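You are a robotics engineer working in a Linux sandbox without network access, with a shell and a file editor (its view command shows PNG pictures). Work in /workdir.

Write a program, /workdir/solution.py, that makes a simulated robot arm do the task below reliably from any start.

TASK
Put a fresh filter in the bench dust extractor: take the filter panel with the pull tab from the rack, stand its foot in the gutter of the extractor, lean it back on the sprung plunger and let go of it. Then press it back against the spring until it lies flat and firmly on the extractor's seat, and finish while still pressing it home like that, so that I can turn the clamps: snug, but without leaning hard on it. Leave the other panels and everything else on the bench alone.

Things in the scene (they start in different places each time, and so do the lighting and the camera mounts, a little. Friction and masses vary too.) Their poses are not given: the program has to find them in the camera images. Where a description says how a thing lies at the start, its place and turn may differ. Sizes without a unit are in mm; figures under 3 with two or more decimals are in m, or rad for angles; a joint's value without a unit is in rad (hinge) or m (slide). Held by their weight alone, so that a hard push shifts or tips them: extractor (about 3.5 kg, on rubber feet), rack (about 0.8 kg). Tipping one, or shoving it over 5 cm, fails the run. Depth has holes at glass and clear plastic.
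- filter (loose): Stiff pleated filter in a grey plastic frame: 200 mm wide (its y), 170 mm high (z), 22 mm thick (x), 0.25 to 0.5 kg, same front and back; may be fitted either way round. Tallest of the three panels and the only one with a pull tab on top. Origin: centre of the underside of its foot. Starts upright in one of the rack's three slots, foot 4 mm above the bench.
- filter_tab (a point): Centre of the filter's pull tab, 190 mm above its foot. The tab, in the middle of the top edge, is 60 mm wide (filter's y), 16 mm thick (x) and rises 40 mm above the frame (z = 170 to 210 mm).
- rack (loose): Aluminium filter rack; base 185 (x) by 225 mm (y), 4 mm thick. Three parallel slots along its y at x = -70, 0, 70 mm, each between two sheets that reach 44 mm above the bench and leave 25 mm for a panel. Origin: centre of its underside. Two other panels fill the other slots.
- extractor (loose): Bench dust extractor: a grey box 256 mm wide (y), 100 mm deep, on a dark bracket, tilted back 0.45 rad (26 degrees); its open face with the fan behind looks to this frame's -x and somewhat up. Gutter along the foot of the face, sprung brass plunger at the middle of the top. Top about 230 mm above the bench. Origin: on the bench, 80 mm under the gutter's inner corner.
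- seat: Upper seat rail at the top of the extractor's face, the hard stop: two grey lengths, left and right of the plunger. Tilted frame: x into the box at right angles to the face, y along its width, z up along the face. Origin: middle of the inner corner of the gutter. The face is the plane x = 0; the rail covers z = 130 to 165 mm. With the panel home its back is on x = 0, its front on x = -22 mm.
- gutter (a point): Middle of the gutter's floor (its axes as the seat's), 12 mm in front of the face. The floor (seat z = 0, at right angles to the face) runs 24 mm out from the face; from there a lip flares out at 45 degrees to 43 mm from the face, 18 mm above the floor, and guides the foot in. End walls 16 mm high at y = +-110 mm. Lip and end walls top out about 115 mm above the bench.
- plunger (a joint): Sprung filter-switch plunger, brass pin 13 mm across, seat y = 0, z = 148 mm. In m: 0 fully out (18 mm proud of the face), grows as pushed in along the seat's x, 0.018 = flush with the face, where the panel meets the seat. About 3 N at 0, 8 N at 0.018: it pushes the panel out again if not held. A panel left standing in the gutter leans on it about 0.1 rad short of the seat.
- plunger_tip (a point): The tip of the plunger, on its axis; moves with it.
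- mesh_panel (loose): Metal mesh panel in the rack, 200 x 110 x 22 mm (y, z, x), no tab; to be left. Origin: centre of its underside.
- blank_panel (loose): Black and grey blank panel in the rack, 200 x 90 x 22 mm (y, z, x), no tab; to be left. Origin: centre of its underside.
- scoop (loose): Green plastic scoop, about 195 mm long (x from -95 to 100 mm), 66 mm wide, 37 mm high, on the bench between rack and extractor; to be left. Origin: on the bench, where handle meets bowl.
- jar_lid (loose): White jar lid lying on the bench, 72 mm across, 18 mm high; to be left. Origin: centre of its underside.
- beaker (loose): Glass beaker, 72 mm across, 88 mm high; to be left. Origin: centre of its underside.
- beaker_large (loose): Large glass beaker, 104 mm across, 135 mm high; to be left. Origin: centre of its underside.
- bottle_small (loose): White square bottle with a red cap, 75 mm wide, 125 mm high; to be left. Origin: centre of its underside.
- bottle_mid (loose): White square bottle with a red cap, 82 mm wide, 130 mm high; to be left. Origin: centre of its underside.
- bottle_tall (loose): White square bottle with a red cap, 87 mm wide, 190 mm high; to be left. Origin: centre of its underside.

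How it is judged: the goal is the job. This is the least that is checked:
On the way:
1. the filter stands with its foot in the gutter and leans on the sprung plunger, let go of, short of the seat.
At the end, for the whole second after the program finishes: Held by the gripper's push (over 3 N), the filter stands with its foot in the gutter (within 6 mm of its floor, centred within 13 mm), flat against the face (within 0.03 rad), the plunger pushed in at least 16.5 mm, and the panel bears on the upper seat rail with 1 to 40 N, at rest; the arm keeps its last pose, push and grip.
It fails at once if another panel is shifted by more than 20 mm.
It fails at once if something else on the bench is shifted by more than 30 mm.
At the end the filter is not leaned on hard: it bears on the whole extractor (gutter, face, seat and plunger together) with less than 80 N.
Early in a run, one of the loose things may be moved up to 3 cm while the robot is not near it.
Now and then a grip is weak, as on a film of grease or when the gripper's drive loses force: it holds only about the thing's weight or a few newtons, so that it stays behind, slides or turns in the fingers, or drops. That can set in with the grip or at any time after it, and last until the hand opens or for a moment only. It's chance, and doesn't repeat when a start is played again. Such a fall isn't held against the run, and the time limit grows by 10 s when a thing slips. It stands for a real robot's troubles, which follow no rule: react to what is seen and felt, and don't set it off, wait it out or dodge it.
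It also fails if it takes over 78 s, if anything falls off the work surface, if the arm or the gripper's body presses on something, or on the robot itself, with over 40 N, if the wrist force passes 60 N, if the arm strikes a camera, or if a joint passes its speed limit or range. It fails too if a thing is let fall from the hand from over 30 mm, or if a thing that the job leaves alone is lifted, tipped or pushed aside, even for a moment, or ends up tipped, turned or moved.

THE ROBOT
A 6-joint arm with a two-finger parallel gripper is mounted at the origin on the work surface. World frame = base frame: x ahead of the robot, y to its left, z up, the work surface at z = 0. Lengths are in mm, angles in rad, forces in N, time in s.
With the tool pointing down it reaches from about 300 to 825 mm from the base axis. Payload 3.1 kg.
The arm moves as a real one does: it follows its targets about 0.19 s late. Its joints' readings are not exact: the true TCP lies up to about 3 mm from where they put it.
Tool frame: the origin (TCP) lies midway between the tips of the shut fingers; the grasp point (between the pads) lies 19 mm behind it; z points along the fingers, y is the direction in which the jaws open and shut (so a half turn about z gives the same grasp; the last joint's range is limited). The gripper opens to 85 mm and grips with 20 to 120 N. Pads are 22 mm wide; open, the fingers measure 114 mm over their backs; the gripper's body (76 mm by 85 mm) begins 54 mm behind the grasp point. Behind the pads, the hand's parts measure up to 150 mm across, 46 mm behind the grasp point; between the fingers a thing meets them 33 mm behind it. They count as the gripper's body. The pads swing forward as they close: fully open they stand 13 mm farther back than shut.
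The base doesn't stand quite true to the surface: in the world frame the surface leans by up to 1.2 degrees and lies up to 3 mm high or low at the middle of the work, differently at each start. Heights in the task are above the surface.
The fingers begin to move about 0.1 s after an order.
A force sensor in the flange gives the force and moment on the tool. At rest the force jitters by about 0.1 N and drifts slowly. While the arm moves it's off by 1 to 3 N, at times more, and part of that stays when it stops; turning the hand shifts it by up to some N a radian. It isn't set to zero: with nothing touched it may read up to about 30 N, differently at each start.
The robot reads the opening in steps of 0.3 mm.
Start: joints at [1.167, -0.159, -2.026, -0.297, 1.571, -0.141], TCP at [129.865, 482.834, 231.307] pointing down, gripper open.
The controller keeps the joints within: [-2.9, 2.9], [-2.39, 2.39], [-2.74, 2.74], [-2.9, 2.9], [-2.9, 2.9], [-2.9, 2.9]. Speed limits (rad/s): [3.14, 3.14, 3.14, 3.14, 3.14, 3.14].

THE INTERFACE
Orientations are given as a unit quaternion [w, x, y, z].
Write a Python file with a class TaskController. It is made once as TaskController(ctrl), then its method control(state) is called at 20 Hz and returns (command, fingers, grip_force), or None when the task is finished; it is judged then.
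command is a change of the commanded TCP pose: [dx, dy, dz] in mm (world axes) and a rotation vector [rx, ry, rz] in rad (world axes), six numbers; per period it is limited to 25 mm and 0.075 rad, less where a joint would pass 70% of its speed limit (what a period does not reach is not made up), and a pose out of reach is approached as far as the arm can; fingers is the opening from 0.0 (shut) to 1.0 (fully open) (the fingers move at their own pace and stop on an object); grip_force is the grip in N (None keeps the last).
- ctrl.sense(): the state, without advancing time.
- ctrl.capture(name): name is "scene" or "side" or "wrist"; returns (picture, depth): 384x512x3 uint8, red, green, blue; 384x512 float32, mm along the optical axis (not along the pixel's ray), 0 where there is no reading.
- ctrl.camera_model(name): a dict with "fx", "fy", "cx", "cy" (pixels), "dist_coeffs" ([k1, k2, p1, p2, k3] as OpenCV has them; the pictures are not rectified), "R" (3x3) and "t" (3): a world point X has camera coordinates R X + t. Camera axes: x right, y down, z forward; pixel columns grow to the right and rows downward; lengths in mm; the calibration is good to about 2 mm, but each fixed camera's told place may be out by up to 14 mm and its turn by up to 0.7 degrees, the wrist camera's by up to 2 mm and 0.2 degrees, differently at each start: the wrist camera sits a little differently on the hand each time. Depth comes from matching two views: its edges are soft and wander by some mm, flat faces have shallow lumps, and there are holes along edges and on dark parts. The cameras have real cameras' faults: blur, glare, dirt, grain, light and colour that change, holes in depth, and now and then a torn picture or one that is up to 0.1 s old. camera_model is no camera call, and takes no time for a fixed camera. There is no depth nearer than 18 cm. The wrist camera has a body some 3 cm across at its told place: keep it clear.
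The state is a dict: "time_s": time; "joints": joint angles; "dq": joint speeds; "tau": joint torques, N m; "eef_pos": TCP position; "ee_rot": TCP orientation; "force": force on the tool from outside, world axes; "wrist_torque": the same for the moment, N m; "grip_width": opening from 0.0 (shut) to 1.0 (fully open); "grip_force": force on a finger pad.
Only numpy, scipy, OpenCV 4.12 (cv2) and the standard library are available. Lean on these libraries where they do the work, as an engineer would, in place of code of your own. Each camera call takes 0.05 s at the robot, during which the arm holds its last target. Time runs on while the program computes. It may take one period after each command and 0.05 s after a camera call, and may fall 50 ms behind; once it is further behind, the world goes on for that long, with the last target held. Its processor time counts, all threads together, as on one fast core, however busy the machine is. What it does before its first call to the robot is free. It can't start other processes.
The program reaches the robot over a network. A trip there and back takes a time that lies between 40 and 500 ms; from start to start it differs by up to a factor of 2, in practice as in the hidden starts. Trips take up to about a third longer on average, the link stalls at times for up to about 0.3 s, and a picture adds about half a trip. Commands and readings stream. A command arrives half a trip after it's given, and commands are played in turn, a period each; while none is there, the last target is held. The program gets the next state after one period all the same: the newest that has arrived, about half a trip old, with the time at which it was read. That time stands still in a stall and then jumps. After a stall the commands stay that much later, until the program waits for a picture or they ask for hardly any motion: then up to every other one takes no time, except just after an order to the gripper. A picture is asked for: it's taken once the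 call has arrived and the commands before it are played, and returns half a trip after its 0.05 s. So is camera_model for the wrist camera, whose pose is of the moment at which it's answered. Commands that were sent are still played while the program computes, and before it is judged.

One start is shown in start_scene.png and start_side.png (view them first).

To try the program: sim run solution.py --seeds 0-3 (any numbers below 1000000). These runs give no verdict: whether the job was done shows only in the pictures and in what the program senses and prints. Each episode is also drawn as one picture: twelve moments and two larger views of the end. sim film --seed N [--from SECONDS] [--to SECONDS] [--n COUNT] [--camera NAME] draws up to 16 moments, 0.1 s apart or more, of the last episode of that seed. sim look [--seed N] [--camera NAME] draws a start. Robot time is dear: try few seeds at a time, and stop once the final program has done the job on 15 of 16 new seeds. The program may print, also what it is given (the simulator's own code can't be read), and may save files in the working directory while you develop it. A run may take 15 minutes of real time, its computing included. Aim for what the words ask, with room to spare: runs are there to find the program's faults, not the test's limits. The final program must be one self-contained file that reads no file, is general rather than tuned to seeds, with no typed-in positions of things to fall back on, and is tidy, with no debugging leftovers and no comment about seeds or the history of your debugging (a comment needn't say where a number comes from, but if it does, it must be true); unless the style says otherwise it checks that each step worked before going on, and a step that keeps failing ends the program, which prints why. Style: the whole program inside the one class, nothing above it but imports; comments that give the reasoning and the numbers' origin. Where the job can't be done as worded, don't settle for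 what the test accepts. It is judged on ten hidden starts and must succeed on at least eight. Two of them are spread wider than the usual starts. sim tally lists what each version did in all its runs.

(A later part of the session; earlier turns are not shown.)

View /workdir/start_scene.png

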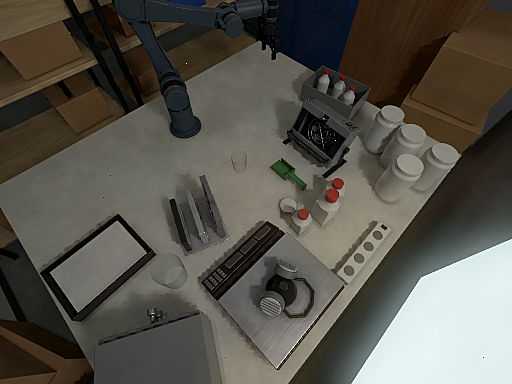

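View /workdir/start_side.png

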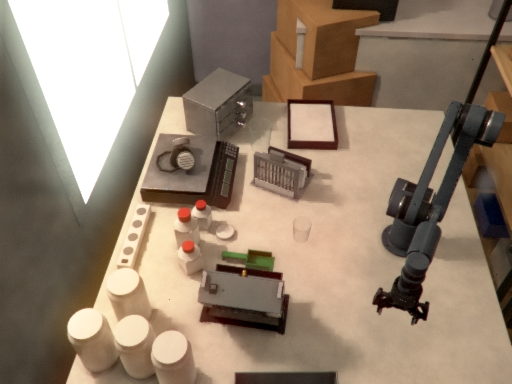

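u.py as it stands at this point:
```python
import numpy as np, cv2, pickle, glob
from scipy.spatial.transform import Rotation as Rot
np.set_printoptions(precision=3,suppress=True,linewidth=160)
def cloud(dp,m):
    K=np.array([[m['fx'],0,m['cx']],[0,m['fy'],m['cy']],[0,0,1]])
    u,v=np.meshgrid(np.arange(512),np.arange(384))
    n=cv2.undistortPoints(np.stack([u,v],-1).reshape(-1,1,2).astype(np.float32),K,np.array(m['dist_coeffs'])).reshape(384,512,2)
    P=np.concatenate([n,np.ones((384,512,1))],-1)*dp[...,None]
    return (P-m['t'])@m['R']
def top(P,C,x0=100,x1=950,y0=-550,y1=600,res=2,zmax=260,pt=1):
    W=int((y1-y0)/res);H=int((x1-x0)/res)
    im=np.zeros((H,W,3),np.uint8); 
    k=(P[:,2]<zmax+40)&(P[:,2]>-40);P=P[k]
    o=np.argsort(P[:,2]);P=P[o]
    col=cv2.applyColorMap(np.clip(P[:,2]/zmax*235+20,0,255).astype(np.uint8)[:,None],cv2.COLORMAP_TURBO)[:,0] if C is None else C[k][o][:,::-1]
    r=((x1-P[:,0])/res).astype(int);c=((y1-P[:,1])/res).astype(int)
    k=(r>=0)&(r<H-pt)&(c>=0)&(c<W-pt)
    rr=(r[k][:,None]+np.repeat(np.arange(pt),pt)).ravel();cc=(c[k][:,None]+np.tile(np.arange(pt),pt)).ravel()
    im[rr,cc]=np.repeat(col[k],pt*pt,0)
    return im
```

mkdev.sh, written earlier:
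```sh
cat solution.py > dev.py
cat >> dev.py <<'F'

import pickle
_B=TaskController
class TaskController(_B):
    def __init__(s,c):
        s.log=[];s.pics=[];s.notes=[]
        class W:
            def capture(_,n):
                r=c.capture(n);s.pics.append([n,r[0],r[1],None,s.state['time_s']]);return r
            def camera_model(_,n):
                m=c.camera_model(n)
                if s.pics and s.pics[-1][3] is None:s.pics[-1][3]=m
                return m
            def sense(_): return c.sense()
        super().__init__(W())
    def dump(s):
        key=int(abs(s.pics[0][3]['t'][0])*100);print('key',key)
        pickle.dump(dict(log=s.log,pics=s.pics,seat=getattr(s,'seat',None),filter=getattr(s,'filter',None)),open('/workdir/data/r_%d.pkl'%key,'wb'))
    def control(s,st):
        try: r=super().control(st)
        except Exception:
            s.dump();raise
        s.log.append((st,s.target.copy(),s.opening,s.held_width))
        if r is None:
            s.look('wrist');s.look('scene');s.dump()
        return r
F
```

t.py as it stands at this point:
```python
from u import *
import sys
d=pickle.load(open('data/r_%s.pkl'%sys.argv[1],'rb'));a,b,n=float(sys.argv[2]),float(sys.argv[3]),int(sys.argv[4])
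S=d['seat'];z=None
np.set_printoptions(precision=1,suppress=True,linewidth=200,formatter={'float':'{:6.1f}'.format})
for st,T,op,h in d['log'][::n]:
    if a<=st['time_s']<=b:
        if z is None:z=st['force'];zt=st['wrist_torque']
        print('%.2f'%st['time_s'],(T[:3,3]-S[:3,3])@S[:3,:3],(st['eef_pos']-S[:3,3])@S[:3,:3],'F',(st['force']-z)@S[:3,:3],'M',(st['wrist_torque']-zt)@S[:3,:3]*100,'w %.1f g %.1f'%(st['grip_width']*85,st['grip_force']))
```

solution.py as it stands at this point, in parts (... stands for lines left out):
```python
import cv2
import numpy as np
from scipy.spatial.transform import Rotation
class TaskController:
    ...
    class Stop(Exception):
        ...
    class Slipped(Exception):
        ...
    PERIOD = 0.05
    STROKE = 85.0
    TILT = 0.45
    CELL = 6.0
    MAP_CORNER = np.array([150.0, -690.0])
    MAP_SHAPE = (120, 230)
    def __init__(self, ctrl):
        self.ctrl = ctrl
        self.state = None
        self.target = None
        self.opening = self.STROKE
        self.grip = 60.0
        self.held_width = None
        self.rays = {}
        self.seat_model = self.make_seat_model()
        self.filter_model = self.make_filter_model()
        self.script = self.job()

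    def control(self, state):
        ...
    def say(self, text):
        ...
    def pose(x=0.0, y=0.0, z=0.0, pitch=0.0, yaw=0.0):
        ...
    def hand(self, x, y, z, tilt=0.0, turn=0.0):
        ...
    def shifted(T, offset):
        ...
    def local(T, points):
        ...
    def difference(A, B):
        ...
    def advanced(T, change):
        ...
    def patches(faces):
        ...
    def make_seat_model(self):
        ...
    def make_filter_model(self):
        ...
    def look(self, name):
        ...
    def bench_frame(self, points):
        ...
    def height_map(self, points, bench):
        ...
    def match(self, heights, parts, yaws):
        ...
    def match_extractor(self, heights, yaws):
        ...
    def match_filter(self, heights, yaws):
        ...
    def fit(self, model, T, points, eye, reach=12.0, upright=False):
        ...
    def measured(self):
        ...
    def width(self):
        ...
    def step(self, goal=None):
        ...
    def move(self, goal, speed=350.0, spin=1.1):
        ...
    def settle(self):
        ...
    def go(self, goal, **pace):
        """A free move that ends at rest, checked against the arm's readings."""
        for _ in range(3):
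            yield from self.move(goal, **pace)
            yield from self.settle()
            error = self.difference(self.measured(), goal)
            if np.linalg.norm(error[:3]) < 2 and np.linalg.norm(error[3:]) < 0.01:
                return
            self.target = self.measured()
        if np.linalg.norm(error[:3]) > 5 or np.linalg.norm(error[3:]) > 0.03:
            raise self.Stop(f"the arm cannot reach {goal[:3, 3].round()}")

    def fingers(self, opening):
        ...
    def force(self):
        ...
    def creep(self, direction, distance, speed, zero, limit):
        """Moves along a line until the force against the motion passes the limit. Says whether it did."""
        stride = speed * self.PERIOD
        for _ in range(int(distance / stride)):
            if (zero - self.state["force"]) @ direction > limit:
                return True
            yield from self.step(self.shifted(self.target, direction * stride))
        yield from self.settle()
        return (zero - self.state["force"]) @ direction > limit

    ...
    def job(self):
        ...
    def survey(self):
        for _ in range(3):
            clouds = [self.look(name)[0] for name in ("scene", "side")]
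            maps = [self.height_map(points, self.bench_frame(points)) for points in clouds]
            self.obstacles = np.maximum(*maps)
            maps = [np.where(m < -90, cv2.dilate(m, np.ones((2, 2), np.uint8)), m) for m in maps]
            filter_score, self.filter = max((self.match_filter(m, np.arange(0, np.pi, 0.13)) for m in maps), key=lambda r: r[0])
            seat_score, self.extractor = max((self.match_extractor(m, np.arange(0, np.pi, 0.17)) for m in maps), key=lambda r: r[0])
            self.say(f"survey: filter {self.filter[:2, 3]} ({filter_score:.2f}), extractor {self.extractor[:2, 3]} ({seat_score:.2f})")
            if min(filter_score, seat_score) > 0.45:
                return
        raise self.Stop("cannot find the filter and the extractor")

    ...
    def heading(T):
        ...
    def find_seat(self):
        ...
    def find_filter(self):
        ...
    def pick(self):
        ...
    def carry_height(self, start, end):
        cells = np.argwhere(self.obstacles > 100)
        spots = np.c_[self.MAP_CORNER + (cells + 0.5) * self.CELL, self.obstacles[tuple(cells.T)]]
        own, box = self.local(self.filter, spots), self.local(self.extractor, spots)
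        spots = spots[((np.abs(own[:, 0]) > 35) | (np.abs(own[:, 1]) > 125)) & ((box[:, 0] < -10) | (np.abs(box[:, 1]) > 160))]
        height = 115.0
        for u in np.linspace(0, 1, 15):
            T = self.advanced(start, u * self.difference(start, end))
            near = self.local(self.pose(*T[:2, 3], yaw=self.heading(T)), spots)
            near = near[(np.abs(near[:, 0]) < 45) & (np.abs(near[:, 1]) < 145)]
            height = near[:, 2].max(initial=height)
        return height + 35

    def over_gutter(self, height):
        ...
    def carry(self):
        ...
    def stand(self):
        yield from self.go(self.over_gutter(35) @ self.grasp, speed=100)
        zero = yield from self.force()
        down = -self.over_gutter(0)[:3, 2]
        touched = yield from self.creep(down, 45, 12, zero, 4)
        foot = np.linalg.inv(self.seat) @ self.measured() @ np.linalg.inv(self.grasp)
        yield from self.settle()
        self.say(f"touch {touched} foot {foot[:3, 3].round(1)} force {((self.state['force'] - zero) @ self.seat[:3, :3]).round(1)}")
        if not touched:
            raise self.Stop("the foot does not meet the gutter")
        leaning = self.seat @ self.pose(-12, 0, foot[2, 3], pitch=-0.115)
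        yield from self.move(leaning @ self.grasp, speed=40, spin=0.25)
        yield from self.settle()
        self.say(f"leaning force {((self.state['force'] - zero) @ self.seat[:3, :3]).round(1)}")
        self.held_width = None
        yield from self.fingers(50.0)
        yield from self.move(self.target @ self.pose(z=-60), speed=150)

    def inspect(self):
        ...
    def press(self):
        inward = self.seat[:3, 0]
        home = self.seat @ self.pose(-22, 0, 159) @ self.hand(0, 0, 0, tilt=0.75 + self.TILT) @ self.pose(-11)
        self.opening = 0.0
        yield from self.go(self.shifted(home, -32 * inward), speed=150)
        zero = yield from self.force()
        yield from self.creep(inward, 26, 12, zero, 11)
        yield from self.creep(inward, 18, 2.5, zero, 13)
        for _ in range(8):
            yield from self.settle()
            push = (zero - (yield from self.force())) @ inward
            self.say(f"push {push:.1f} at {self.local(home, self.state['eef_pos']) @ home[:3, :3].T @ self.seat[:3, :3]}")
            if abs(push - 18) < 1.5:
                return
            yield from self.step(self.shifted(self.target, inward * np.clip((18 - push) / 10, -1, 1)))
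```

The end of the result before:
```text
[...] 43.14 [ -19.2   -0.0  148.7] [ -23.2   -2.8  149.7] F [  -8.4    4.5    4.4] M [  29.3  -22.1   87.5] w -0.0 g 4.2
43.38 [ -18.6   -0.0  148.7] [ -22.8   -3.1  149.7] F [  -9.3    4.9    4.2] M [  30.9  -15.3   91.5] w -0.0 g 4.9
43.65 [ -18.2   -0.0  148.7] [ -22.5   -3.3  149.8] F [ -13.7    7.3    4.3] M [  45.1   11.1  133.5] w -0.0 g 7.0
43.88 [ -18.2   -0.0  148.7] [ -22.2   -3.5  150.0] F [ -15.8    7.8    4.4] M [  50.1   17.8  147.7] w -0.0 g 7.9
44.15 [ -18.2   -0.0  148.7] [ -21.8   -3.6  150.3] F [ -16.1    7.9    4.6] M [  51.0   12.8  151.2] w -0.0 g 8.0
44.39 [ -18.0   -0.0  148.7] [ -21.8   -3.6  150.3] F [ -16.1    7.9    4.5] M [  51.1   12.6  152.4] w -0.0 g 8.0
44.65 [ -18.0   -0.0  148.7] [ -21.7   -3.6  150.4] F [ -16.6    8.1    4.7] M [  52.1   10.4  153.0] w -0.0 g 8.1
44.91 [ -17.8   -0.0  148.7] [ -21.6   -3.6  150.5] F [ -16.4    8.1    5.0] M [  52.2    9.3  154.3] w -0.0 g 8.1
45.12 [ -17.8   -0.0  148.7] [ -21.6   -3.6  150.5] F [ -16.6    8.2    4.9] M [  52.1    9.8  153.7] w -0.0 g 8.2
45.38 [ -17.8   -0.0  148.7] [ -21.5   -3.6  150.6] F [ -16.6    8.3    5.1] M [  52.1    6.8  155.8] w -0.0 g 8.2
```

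```bash
cd /workdir; cat > e.py <<'E'
from u import *
import sys
from solution import TaskController as TC
for key in sys.argv[1:]:
    d=pickle.load(open('data/r_%s.pkl'%key,'rb'));T=[]
    c=TC(None)
    for n,im,dp,m,t in d['pics']:
        if n=='wrist':
            x=cv2.applyColorMap(np.clip((dp-180)/400*255,0,255).astype(np.uint8),cv2.COLORMAP_TURBO);x[dp==0]=0
            I=np.vstack([im[...,::-1],x]);cv2.putText(I,'%.1f'%t,(5,20),0,.7,(0,0,255),2);T.append(I)
    for n,im,dp,m,t in d['pics'][:2]:
        P=cloud(dp,m)[dp>0];H=c.height_map(P,c.bench_frame(P));x=cv2.applyColorMap(np.clip(H,0,255).astype(np.uint8)[::-1,::-1],cv2.COLORMAP_TURBO)
        T.append(cv2.copyMakeBorder(cv2.resize(x[:,30:200],(512,361),interpolation=0),0,407,0,0,0))
    while len(T)%4:T.append(T[0]*0)
    cv2.imwrite('v.png',np.vstack([np.hstack(T[i:i+4]) for i in range(0,len(T),4)]))
E
python3 e.py 38015
```

View /workdir/v.png

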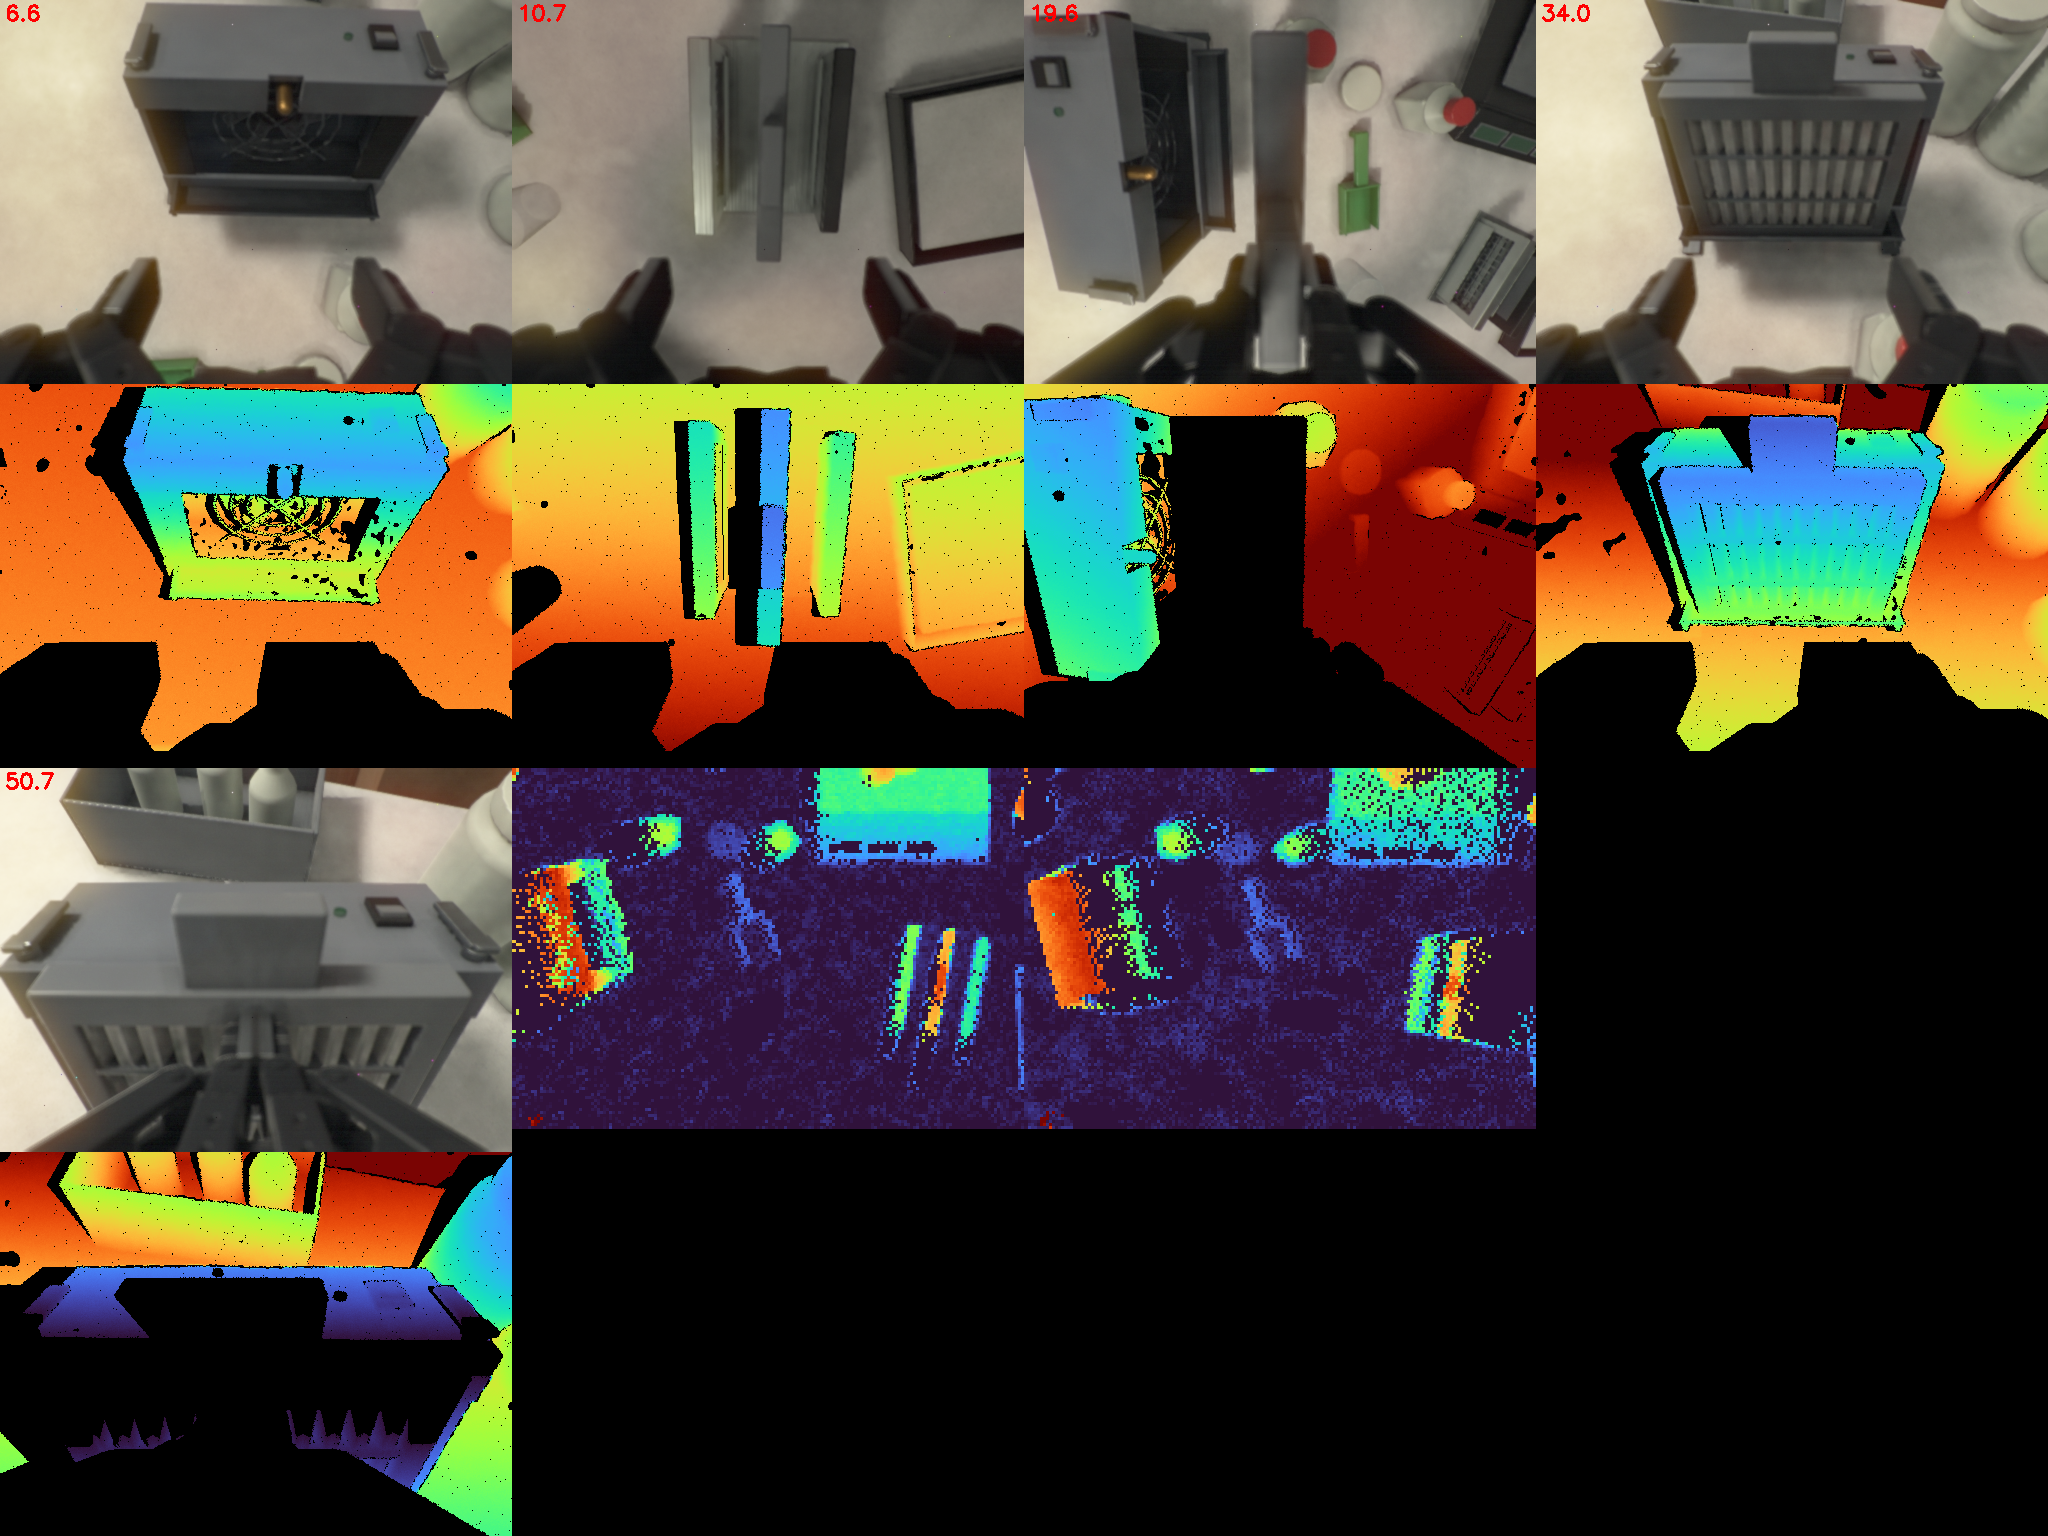

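```bash
cd /workdir; python3 - <<'E'
s=open('solution.py').read()
s=s.replace('''            self.obstacles = np.maximum(*maps)
            maps = [np.where(m < -90, cv2.dilate(m, np.ones((2, 2), np.uint8)), m) for m in maps]
''','''            maps = [np.where(m < -90, cv2.dilate(m, np.ones((2, 2), np.uint8)), m) for m in maps]
            self.obstacles = np.maximum(*(cv2.medianBlur(m, 5) for m in maps))
''')
s=s.replace("(np.abs(own[:, 0]) > 35) | (np.abs(own[:, 1]) > 125)","(np.abs(own[:, 0]) > 55) | (np.abs(own[:, 1]) > 130)")
s=s[:s.index("        yield from self.creep(inward, 26")]+'''        wanted = np.array([18.0, 0.0, -1.5])
        steady, stamp = 0, None
        for _ in range(300):
            push = (zero - self.state["force"]) @ self.seat[:3, :3]
            fresh, stamp = self.state["time_s"] != stamp, self.state["time_s"]
            velocity = (wanted - push) * [0.6, 0.4, 0.4] * fresh
            if push[0] < 2:
                velocity[1:] = 0
            yield from self.step(self.shifted(self.target, self.seat[:3, :3] @ velocity * self.PERIOD))
            steady = steady + 1 if abs(push[0] - wanted[0]) < 2 else 0
            if steady >= 8:
                break
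        yield from self.settle()
        push = (zero - (yield from self.force())) @ self.seat[:3, :3]
        self.say(f"push {push.round(1)} at {((self.state['eef_pos'] - home[:3, 3]) @ self.seat[:3, :3]).round(1)} pad {self.state['grip_force']:.1f}")
'''
s=s.replace("-32 * inward","-26 * inward")
s=s.replace('''        touched = yield from self.creep(down, 45, 12, zero, 4)
''','''        touched = (yield from self.creep(down, 28, 25, zero, 4)) or (yield from self.creep(down, 20, 8, zero, 4))
''').replace('''        yield from self.settle()
        return (zero - self.state["force"]) @ direction > limit''','''        return False''')
s=s.replace("        self.ctrl = ctrl\n","        self.ctrl = ctrl\n        np.set_printoptions(suppress=True)\n")
open('solution.py','w').write(s)
E
sh mkdev.sh; sim run dev.py --seeds 2-9
```

```text
seed 2: ran (38.55 s, 0.48 s of it while the program computed)
  peaks (forces smoothed over 0.04 s; joint_speed as a share of its limit): {'wrist_N': 19.11, 'joint_speed': 0.45}
  printed:
    [  0.0 s] survey: filter [ 507. -195.] (0.97), extractor [447. 135.] (0.90)
    [  6.8 s] seat [436.5 129.5  85.1] [ 1.325  0.436 -0.009] score 0.97 on 2125 span 256
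    [ 10.4 s] filter [ 518.5 -213.5    4.8] 1.355 score 0.98 on 2405 span 199
    [ 13.6 s] grasp width 15.1
    [ 13.6 s] carry at 163
    [ 17.1 s] recheck [-0.871  3.514  0.973  0.004  0.004  0.001] on 2190
    [ 22.7 s] touch True foot [-12.4  -0.3   3.2] force [-3.8  2.1 13.2]
    [ 24.0 s] leaning force [ 0.1 -0.7  2.2]
    [ 29.2 s] placed [-11.906  -2.485  -0.121  -0.002  -0.113  -0.002] on 1199
    [ 36.6 s] push [18.  -3.  -6.1] at [ 5.5 -0.   1.5] pad 8.9
    key 35346
seed 3: ran (37.66 s, 0.43 s of it while the program computed)
  peaks (forces smoothed over 0.04 s; joint_speed as a share of its limit): {'wrist_N': 21.69, 'joint_speed': 0.42}
  printed:
    [  0.0 s] survey: filter [ 429. -135.] (0.95), extractor [507. 171.] (0.84)
    [  6.5 s] seat [514.5 163.6  82.6] [ 1.612  0.449 -0.029] score 0.96 on 2143 span 255
    [ 10.4 s] filter [ 432.7 -136.3    2.5] 1.315 score 0.96 on 2377 span 197
    [ 13.6 s] grasp width 15.1
    [ 13.6 s] carry at 151
    [ 17.0 s] recheck [-0.174  1.661  0.582  0.004 -0.002 -0.   ] on 2249
    [ 22.4 s] touch True foot [-11.1  -0.4   2.7] force [-0.9  3.3 14.6]
    [ 23.6 s] leaning force [ 1.9 -2.4  9.6]
    [ 28.6 s] placed [-12.373  -1.232  -0.235  -0.001  -0.115   0.002] on 1170
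    [ 35.8 s] push [19.8 -4.5 -7.3] at [ 4.  -1.1  0.4] pad 9.9
    key 35141
seed 4: ran (40.17 s, 0.33 s of it while the program computed)
  peaks (forces smoothed over 0.04 s; joint_speed as a share of its limit): {'wrist_N': 21.41, 'joint_speed': 0.39}
  printed:
    [  0.0 s] survey: filter [ 489. -213.] (0.96), extractor [519. 177.] (0.91)
    [  6.9 s] seat [537.5 171.6  86.4] [1.328 0.459 0.004] score 0.94 on 2109 span 254
    [ 10.5 s] filter [ 505.7 -219.9   10.9] 1.333 score 0.99 on 2347 span 199
    [ 13.8 s] grasp width 15.1
    [ 13.8 s] carry at 160
    [ 17.5 s] recheck [-1.306  0.704 -0.868  0.005 -0.002 -0.001] on 2240
    [ 23.2 s] touch True foot [-12.5  -0.6   1.4] force [-5.1  1.2 13.3]
    [ 24.5 s] leaning force [-0.7 -0.7  2.2]
    [ 29.6 s] placed [-12.368  -0.285   0.216  -0.002  -0.112   0.002] on 1173
    [ 38.2 s] push [19.2 -5.3 -6.7] at [ 3.7 -0.1  1.1] pad 9.5
    key 34288
seed 5: ran (47.2 s, 0.49 s of it while the program computed)
  peaks (forces smoothed over 0.04 s; joint_speed as a share of its limit): {'wrist_N': 17.18, 'joint_speed': 0.36}
  printed:
    [  0.0 s] survey: filter [ 483. -297.] (0.95), extractor [579. 285.] (0.93)
    [  7.3 s] seat [554.3 293.2  89.6] [ 1.445  0.433 -0.004] score 0.90 on 2073 span 257
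    [ 13.0 s] filter [ 487.8 -291.3    2.3] 1.416 score 0.99 on 2350 span 198
    [ 17.6 s] grasp width 15.1
    [ 17.6 s] carry at 150
    [ 22.2 s] recheck [-2.8    0.418 -1.58   0.003  0.001 -0.002] on 2217
    [ 28.2 s] touch True foot [-13.4  -2.1   1.1] force [-3.9  1.7 13.8]
    [ 29.9 s] leaning force [-0.1  0.2 -0.1]
    [ 35.1 s] placed [-11.614  -1.041   0.972  -0.001  -0.119  -0.005] on 1191
    [ 45.2 s] push [15.6  0.5 -4.9] at [ 6.  -2.6  5.8] pad 7.9
    key 36747
seed 6: ran (44.19 s, 0.41 s of it while the program computed)
  peaks (forces smoothed over 0.04 s; joint_speed as a share of its limit): {'wrist_N': 19.23, 'joint_speed': 0.37}
  printed:
    [  0.0 s] survey: filter [ 519. -297.] (0.99), extractor [615. 243.] (0.93)
    [  7.0 s] seat [630.1 232.6  88.8] [1.505 0.449 0.009] score 0.96 on 2144 span 255
    [ 10.6 s] filter [ 518.5 -302.9   11.7] 1.468 score 0.98 on 2375 span 199
    [ 14.1 s] grasp width 15.1
    [ 14.1 s] carry at 229
    [ 20.5 s] recheck [ 0.9    2.41   0.98   0.003 -0.002  0.001] on 2132
    [ 28.3 s] touch True foot [-12.6  -0.6   2.4] force [-2.5  1.6 12.4]
    [ 29.7 s] leaning force [ 1.8 -0.6  1.8]
    [ 34.6 s] placed [-12.9    -2.17   -0.317  -0.001  -0.111  -0.001] on 1176
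    [ 42.1 s] push [16.4 -4.3 -5.4] at [ 5.2 -0.5  1.1] pad 8.2
    key 37458
seed 7: ran (39.58 s, 0.71 s of it while the program computed)
  peaks (forces smoothed over 0.04 s; joint_speed as a share of its limit): {'wrist_N': 19.3, 'joint_speed': 0.43}
  printed:
    [  0.0 s] survey: filter [ 501. -297.] (0.98), extractor [483. 165.] (0.91)
    [  7.0 s] seat [466.  148.8  89.1] [ 1.406  0.437 -0.016] score 0.97 on 2156 span 254
    [ 10.3 s] filter [ 517.2 -306.1    5.8] 1.530 score 1.00 on 2378 span 201
    [ 13.9 s] grasp width 15.1
    [ 13.9 s] carry at 151
    [ 17.8 s] recheck [0.274 2.083 0.652 0.006 0.001 0.   ] on 2230
    [ 23.4 s] touch True foot [-12.4  -0.7   2.8] force [-3.6  2.8 16.3]
    [ 25.0 s] leaning force [ 1.1 -0.8  1.2]
    [ 30.1 s] placed [-12.319  -0.095  -0.356  -0.002  -0.114  -0.003] on 1182
    [ 37.5 s] push [18.1 -3.1 -6.3] at [ 5.7 -0.4  1.3] pad 8.9
    key 37732
seed 8: ran (39.38 s, 0.58 s of it while the program computed)
  peaks (forces smoothed over 0.04 s; joint_speed as a share of its limit): {'wrist_N': 21.86, 'joint_speed': 0.45}
  printed:
    [  0.0 s] survey: filter [ 537. -321.] (0.91), extractor [381. 201.] (0.89)
    [  6.6 s] seat [410.8 220.9  85.4] [ 1.746  0.455 -0.001] score 0.77 on 2003 span 256
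    [ 10.6 s] filter [ 523.4 -316.2    9. ] 1.154 score 0.99 on 2371 span 199
    [ 13.9 s] grasp width 15.1
    [ 13.9 s] carry at 162
    [ 18.3 s] recheck [ 0.591  0.905  0.624  0.003  0.001 -0.001] on 2218
    [ 23.9 s] touch True foot [-12.2  -0.7   2.6] force [-1.4  3.  15. ]
    [ 25.3 s] leaning force [ 2.5 -2.2 10.3]
    [ 30.3 s] placed [-13.066  -1.864  -0.639   0.     -0.106  -0.003] on 1158
    [ 37.5 s] push [19.9 -5.  -7.8] at [ 5.3 -1.2  1. ] pad 9.9
    key 32441
seed 9: ran (40.94 s, 0.38 s of it while the program computed)
  peaks (forces smoothed over 0.04 s; joint_speed as a share of its limit): {'wrist_N': 25.74, 'joint_speed': 0.44}
  printed:
    [  0.0 s] survey: filter [447. -63.] (0.96), extractor [423. 141.] (0.86)
    [  6.7 s] seat [445.7 132.   84.7] [1.745 0.457 0.007] score 0.96 on 2123 span 256
    [ 10.4 s] filter [457.6 -74.6   9.2] 1.544 score 1.00 on 2383 span 198
    [ 13.9 s] grasp width 15.1
    [ 13.9 s] carry at 150
    [ 16.7 s] recheck [-1.833  1.946 -0.346  0.002  0.003 -0.   ] on 2247
    [ 22.5 s] touch True foot [-12.8  -0.9   2. ] force [-1.9  4.2 15.9]
    [ 23.8 s] leaning force [ 0.4 -3.2  9.9]
    [ 28.9 s] placed [-12.764  -1.83   -0.507  -0.002  -0.111  -0.003] on 1164
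    [ 38.9 s] push [17.9 -2.1 -6.5] at [ 7.6 -1.3  3.7] pad 8.9
    key 38526
seed 2 drawn, picture: /workdir/pics/film_16_2.png
seed 3 drawn, picture: /workdir/pics/film_16_3.png
seed 4 drawn, picture: /workdir/pics/film_16_4.png
seed 5 drawn, picture: /workdir/pics/film_16_5.png
seed 6 drawn, picture: /workdir/pics/film_16_6.png
seed 7 drawn, picture: /workdir/pics/film_16_7.png
seed 8 drawn, picture: /workdir/pics/film_16_8.png
seed 9 drawn, picture: /workdir/pics/film_16_9.png
8 run
```

```bash
cd /workdir; python3 t.py 36747 37 46 5; echo; python3 t.py 38526 31 40 5; cat > f.py <<'E'
from u import *
import sys
from solution import TaskController as TC
T=[]
for key in sys.argv[1:]:
    d=pickle.load(open('data/r_%s.pkl'%key,'rb'));c=TC(None);S=d['seat']
    W=[p for p in d['pics'] if p[0]=='wrist']
    I=np.zeros((500,700,3),np.uint8)
    for (n,im,dp,m,t),col in zip(W[-2:],((0,255,0),(0,0,255))):
        P=cloud(dp,m)[dp>0];eye=-m['t']@m['R'];L=c.local(S,P)
        k=(abs(L[:,1])<100);r=((215-L[k,2])*2.2).astype(int);cc=((L[k,0]+60)*4).astype(int);q=(r>=0)&(r<500)&(cc>=0)&(cc<700);I[r[q],cc[q]]=col
        k=(abs(L[:,2]-165)<6)&(L[:,0]>10)&(L[:,0]<125)&(L[:,1]>45)&(L[:,1]<105)
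        print(key,t,'top z',np.median(L[k&(L[:,0]>50)&(L[:,0]<85),2]).round(1),'back edge',np.percentile(L[k,0],97).round(1), 'slope',np.polyfit(L[k&(L[:,0]<90),0],L[k&(L[:,0]<90),2],1))
    a=[p for p in d['pics'] if p[0]=='scene']
    T.append(np.hstack([I,cv2.resize(W[-1][1][...,::-1],(667,500))]))
cv2.imwrite('v.png',np.vstack(T))
E
python3 f.py 36747 38526 35141
```

View /workdir/v.png

```text
37.00 [ -52.0   -0.0  148.7] [ -54.7    0.9  146.6] F [   0.0    0.0    0.0] M [   0.0    0.0    0.0] w 0.0 g 0.0
37.19 [ -52.0   -0.0  148.7] [ -53.3   -0.3  148.9] F [  -0.1    0.1    0.1] M [   2.1    0.1   -0.2] w 0.0 g 0.0
37.52 [ -52.0   -0.0  148.7] [ -53.2   -0.7  149.7] F [  -0.3    0.2    0.2] M [   3.6    1.0    1.4] w 0.0 g 0.0
37.78 [ -50.9   -0.0  148.7] [ -53.1   -0.8  149.8] F [  -0.4    0.3    0.1] M [   3.8    1.6    1.2] w 0.0 g 0.0
38.02 [ -48.2    0.0  148.7] [ -53.0   -0.8  149.8] F [  -0.4    0.2    0.1] M [   3.2    0.6    0.9] w 0.0 g 0.0
38.27 [ -45.5    0.0  148.7] [ -50.8   -0.8  149.8] F [  -0.5    0.3    0.1] M [   4.5    1.4    2.7] w 0.0 g 0.0
38.53 [ -42.8   -0.0  148.7] [ -48.0   -0.8  149.8] F [  -0.4    0.1   -0.0] M [   2.8    0.5    0.1] w 0.0 g 0.0
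38.77 [ -40.1    0.0  148.7] [ -45.5   -0.8  149.8] F [  -0.5   -0.1   -0.1] M [   1.9    2.0    0.6] w 0.0 g 0.0
39.03 [ -37.6    0.0  148.7] [ -42.9   -1.0  150.0] F [  -2.5    1.2    0.5] M [  10.2    6.3   20.3] w -0.0 g 1.1
39.25 [ -35.4    0.1  148.7] [ -40.6   -1.0  150.2] F [  -3.5    1.2    1.6] M [  10.2   -2.3   21.0] w -0.0 g 1.4
39.52 [ -33.1    0.2  148.7] [ -38.2   -1.1  150.3] F [  -3.8    1.3    2.6] M [  10.8  -20.1   22.8] w -0.0 g 1.7
39.77 [ -31.0    0.4  148.9] [ -35.9   -1.1  150.4] F [  -4.2    1.5    3.9] M [  12.5  -39.3   23.6] w -0.0 g 1.9
40.02 [ -28.9    0.5  149.2] [ -34.5   -1.5  149.6] F [  -4.8    2.0    4.0] M [  16.7  -37.4   36.9] w -0.0 g 2.1
40.27 [ -26.9    0.7  149.4] [ -32.6   -1.5  149.7] F [  -5.2    2.3    3.9] M [  18.7  -35.9   42.9] w -0.0 g 2.3
40.52 [ -25.0    0.9  149.6] [ -30.9   -1.7  149.8] F [  -5.7    2.3    3.7] M [  18.6  -32.2   47.7] w -0.0 g 2.5
40.77 [ -23.1    1.1  149.9] [ -29.5   -2.0  149.8] F [  -5.9    2.6    4.1] M [  21.2  -33.5   50.8] w -0.0 g 2.7
41.00 [ -21.3    1.4  150.2] [ -28.3   -2.2  149.8] F [  -6.4    3.0    4.3] M [  23.2  -32.6   55.5] w -0.0 g 2.8
41.27 [ -19.5    1.6  150.4] [ -26.8   -2.4  149.9] F [  -6.4    2.1    4.2] M [  20.4  -30.1   49.8] w -0.0 g 3.0
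41.53 [ -17.9    1.9  150.7] [ -25.5   -2.6  150.0] F [  -8.9    2.8    3.9] M [  22.4   -7.8   54.3] w -0.0 g 4.2
41.78 [ -17.1    2.4  150.9] [ -24.8   -3.1  150.2] F [ -15.6    6.1    3.9] M [  44.4   32.8  116.6] w -0.0 g 7.5
42.02 [ -16.6    3.0  151.2] [ -23.9   -3.1  151.0] F [ -15.7    5.9    4.4] M [  42.3   21.3  108.5] w -0.0 g 7.7
42.27 [ -16.2    3.5  151.4] [ -23.6   -3.0  151.3] F [ -15.0    4.8    3.6] M [  34.5   29.9   86.0] w -0.0 g 7.4
42.53 [ -15.6    3.9  151.6] [ -23.4   -2.9  151.6] F [ -14.3    3.8    2.9] M [  27.0   39.6   62.9] w -0.0 g 7.1
42.77 [ -15.0    4.2  151.7] [ -23.2   -2.8  151.9] F [ -13.8    2.6    2.2] M [  19.8   48.3   40.8] w -0.0 g 6.7
43.03 [ -14.3    4.4  151.8] [ -22.8   -2.8  152.2] F [ -14.1    1.7    2.7] M [  14.4   42.2   28.3] w -0.0 g 7.0
43.28 [ -13.7    4.6  151.9] [ -22.3   -2.7  152.6] F [ -14.6    1.4    3.2] M [   9.2   33.0   15.7] w -0.0 g 7.3
43.52 [ -13.2    4.6  152.1] [ -22.0   -2.7  152.9] F [ -15.0    0.7    4.0] M [   6.8   22.3    5.2] w -0.0 g 7.6
43.77 [ -12.8    4.7  152.4] [ -21.6   -2.7  153.1] F [ -15.8    0.4    4.8] M [   5.2   12.8    1.1] w -0.0 g 8.0
44.02 [ -12.5    4.7  152.8] [ -21.3   -2.7  153.4] F [ -16.4    0.5    5.0] M [   5.1   11.4    1.3] w -0.0 g 8.1
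44.28 [ -12.1    4.7  153.1] [ -20.9   -2.6  153.8] F [ -16.4   -0.2    5.0] M [   1.7   10.7   -8.2] w -0.0 g 8.0
44.50 [ -11.9    4.6  153.5] [ -20.6   -2.6  154.0] F [ -16.6   -0.0    5.1] M [   1.6    8.6   -4.7] w -0.0 g 8.0
44.77 [ -11.8    4.6  153.5] [ -20.3   -2.6  154.4] F [ -16.3   -0.4    4.9] M [  -0.0    9.8   -8.6] w -0.0 g 7.9
45.00 [ -11.8    4.6  153.5] [ -20.1   -2.6  154.6] F [ -16.1   -0.4    4.7] M [  -0.1   10.8  -10.1] w -0.0 g 7.9

31.13 [ -52.0    0.0  148.7] [ -49.9    0.3  150.1] F [   0.0    0.0    0.0] M [   0.0    0.0    0.0] w 0.0 g 0.0
31.38 [ -52.0    0.0  148.7] [ -50.4    0.2  149.5] F [   0.6    0.2    0.0] M [   0.4   -2.0   -0.4] w 0.0 g 0.0
31.63 [ -49.8    0.0  148.7] [ -51.4    0.0  148.9] F [   0.7    0.2    0.2] M [   0.9   -0.4    0.5] w 0.0 g 0.0
31.88 [ -47.1    0.0  148.7] [ -51.4   -0.2  148.6] F [   0.6    0.1   -0.1] M [   0.6   -1.2    0.7] w 0.0 g 0.0
32.12 [ -44.4   -0.0  148.7] [ -50.4   -0.4  148.0] F [   0.3   -0.2   -0.2] M [  -0.5   -0.7    0.3] w 0.0 g 0.0
32.38 [ -41.7   -0.0  148.7] [ -46.5   -0.2  148.6] F [   0.3   -0.2   -0.2] M [  -0.1   -1.1    0.5] w 0.0 g 0.0
32.63 [ -39.0   -0.0  148.7] [ -43.3   -0.1  148.7] F [   0.4    0.2    0.0] M [   0.3   -0.2    0.7] w 0.0 g 0.0
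32.85 [ -36.5    0.0  148.7] [ -42.2   -0.4  148.4] F [  -0.9   -0.1    0.6] M [   3.1   -7.1    9.2] w -0.0 g 0.4
33.13 [ -34.2   -0.1  148.6] [ -39.7   -0.5  148.1] F [  -2.8   -0.7   -0.9] M [  -4.2   26.3  -10.9] w 0.0 g 1.3
33.37 [ -32.0   -0.2  148.3] [ -36.3   -0.2  148.5] F [  -2.7   -1.3   -2.0] M [  -8.1   41.5  -19.5] w 0.0 g 1.6
33.63 [ -29.9   -0.4  147.9] [ -33.6   -0.2  148.7] F [  -3.5   -0.8   -1.4] M [  -2.9   47.6   -7.1] w -0.0 g 1.9
33.88 [ -27.8   -0.5  147.6] [ -31.6   -0.4  148.7] F [  -4.3   -0.4   -1.6] M [  -2.3   54.9   -5.6] w -0.0 g 2.2
34.12 [ -25.9   -0.5  147.3] [ -29.7   -0.5  148.8] F [  -4.7    0.4   -1.3] M [   2.9   53.2    7.3] w -0.0 g 2.4
34.36 [ -24.0   -0.4  147.2] [ -27.3   -0.8  148.6] F [  -5.6    2.1    2.0] M [  13.5  -13.1   41.6] w -0.0 g 2.7
34.64 [ -22.2   -0.2  147.3] [ -25.1   -1.0  148.6] F [  -5.6    2.1    4.1] M [  15.1  -40.4   46.5] w -0.0 g 3.0
34.88 [ -20.5   -0.0  147.6] [ -23.5   -1.0  148.6] F [  -6.1    1.2    3.8] M [  11.8  -38.9   37.0] w -0.0 g 3.3
35.14 [ -19.3    0.2  147.9] [ -22.6   -1.3  148.7] F [ -12.4    5.0    5.5] M [  33.5  -35.6  100.8] w -0.0 g 6.3
35.38 [ -19.0    0.9  148.4] [ -22.2   -1.7  148.7] F [ -17.6    8.2    7.5] M [  53.4  -34.5  154.1] w -0.0 g 9.1
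35.62 [ -19.4    1.8  149.1] [ -22.0   -1.8  148.8] F [ -20.9    9.5    9.8] M [  60.4  -51.4  175.6] w -0.0 g 10.6
35.89 [ -19.7    2.5  149.7] [ -21.9   -1.5  149.1] F [ -17.8    4.6    6.5] M [  29.1  -13.2   82.7] w -0.0 g 9.1
36.14 [ -19.3    2.6  150.0] [ -21.9   -1.1  149.4] F [ -13.2   -0.9    2.0] M [  -5.4   43.5  -16.9] w -0.0 g 6.9
36.39 [ -18.6    2.2  149.9] [ -21.9   -0.8  149.6] F [ -11.6   -3.7    0.5] M [ -20.9   64.0  -64.1] w 0.0 g 6.1
36.62 [ -18.1    2.0  149.8] [ -21.7   -0.7  149.6] F [ -13.2   -4.5    1.9] M [ -28.1   45.9  -82.4] w 0.0 g 6.9
36.89 [ -17.5    1.5  149.9] [ -21.1   -0.7  150.2] F [ -14.2   -5.2    2.9] M [ -31.4   31.0  -92.5] w 0.0 g 7.3
37.13 [ -17.1    1.1  150.1] [ -20.7   -0.9  150.5] F [ -14.7   -2.5    3.8] M [ -15.0   23.4  -46.4] w -0.0 g 7.6
37.38 [ -16.6    0.9  150.3] [ -20.2   -1.0  150.9] F [ -14.8   -0.6    4.2] M [  -1.6   19.6   -7.6] w -0.0 g 7.7
37.62 [ -16.2    0.9  150.5] [ -19.8   -1.1  151.3] F [ -14.9    0.8    4.3] M [   8.1   15.0   21.1] w -0.0 g 7.8
37.88 [ -15.9    1.0  150.8] [ -19.4   -1.2  151.7] F [ -15.4    1.9    5.0] M [  15.1    4.0   44.3] w -0.0 g 8.1
38.12 [ -15.7    1.2  151.2] [ -19.0   -1.3  151.9] F [ -16.5    2.5    5.9] M [  18.9   -6.1   55.5] w -0.0 g 8.5
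38.38 [ -15.6    1.4  151.5] [ -18.6   -1.3  152.2] F [ -16.9    2.9    6.4] M [  20.2  -14.9   59.2] w -0.0 g 8.7
38.63 [ -15.6    1.4  151.5] [ -18.4   -1.3  152.4] F [ -17.3    2.6    6.8] M [  18.5  -20.2   55.8] w -0.0 g 8.9
38.88 [ -15.6    1.4  151.5] [ -18.4   -1.3  152.5] F [ -17.4    2.5    6.8] M [  18.3  -21.1   55.5] w -0.0 g 8.9
36747 35.1167 top z 165.1 back edge 91.6 slope [  0.006 164.668]
36747 45.1833 top z 167.5 back edge 100.9 slope [ -0.03  169.319]
38526 28.9083 top z 163.6 back edge 93.0 slope [ -0.001 163.758]
38526 38.8833 top z 166.1 back edge 100.2 slope [ -0.019 167.354]
35141 28.5667 top z 164.2 back edge 89.6 slope [  0.007 163.681]
35141 35.8083 top z 164.8 back edge 96.6 slope [  0.    164.771]
```

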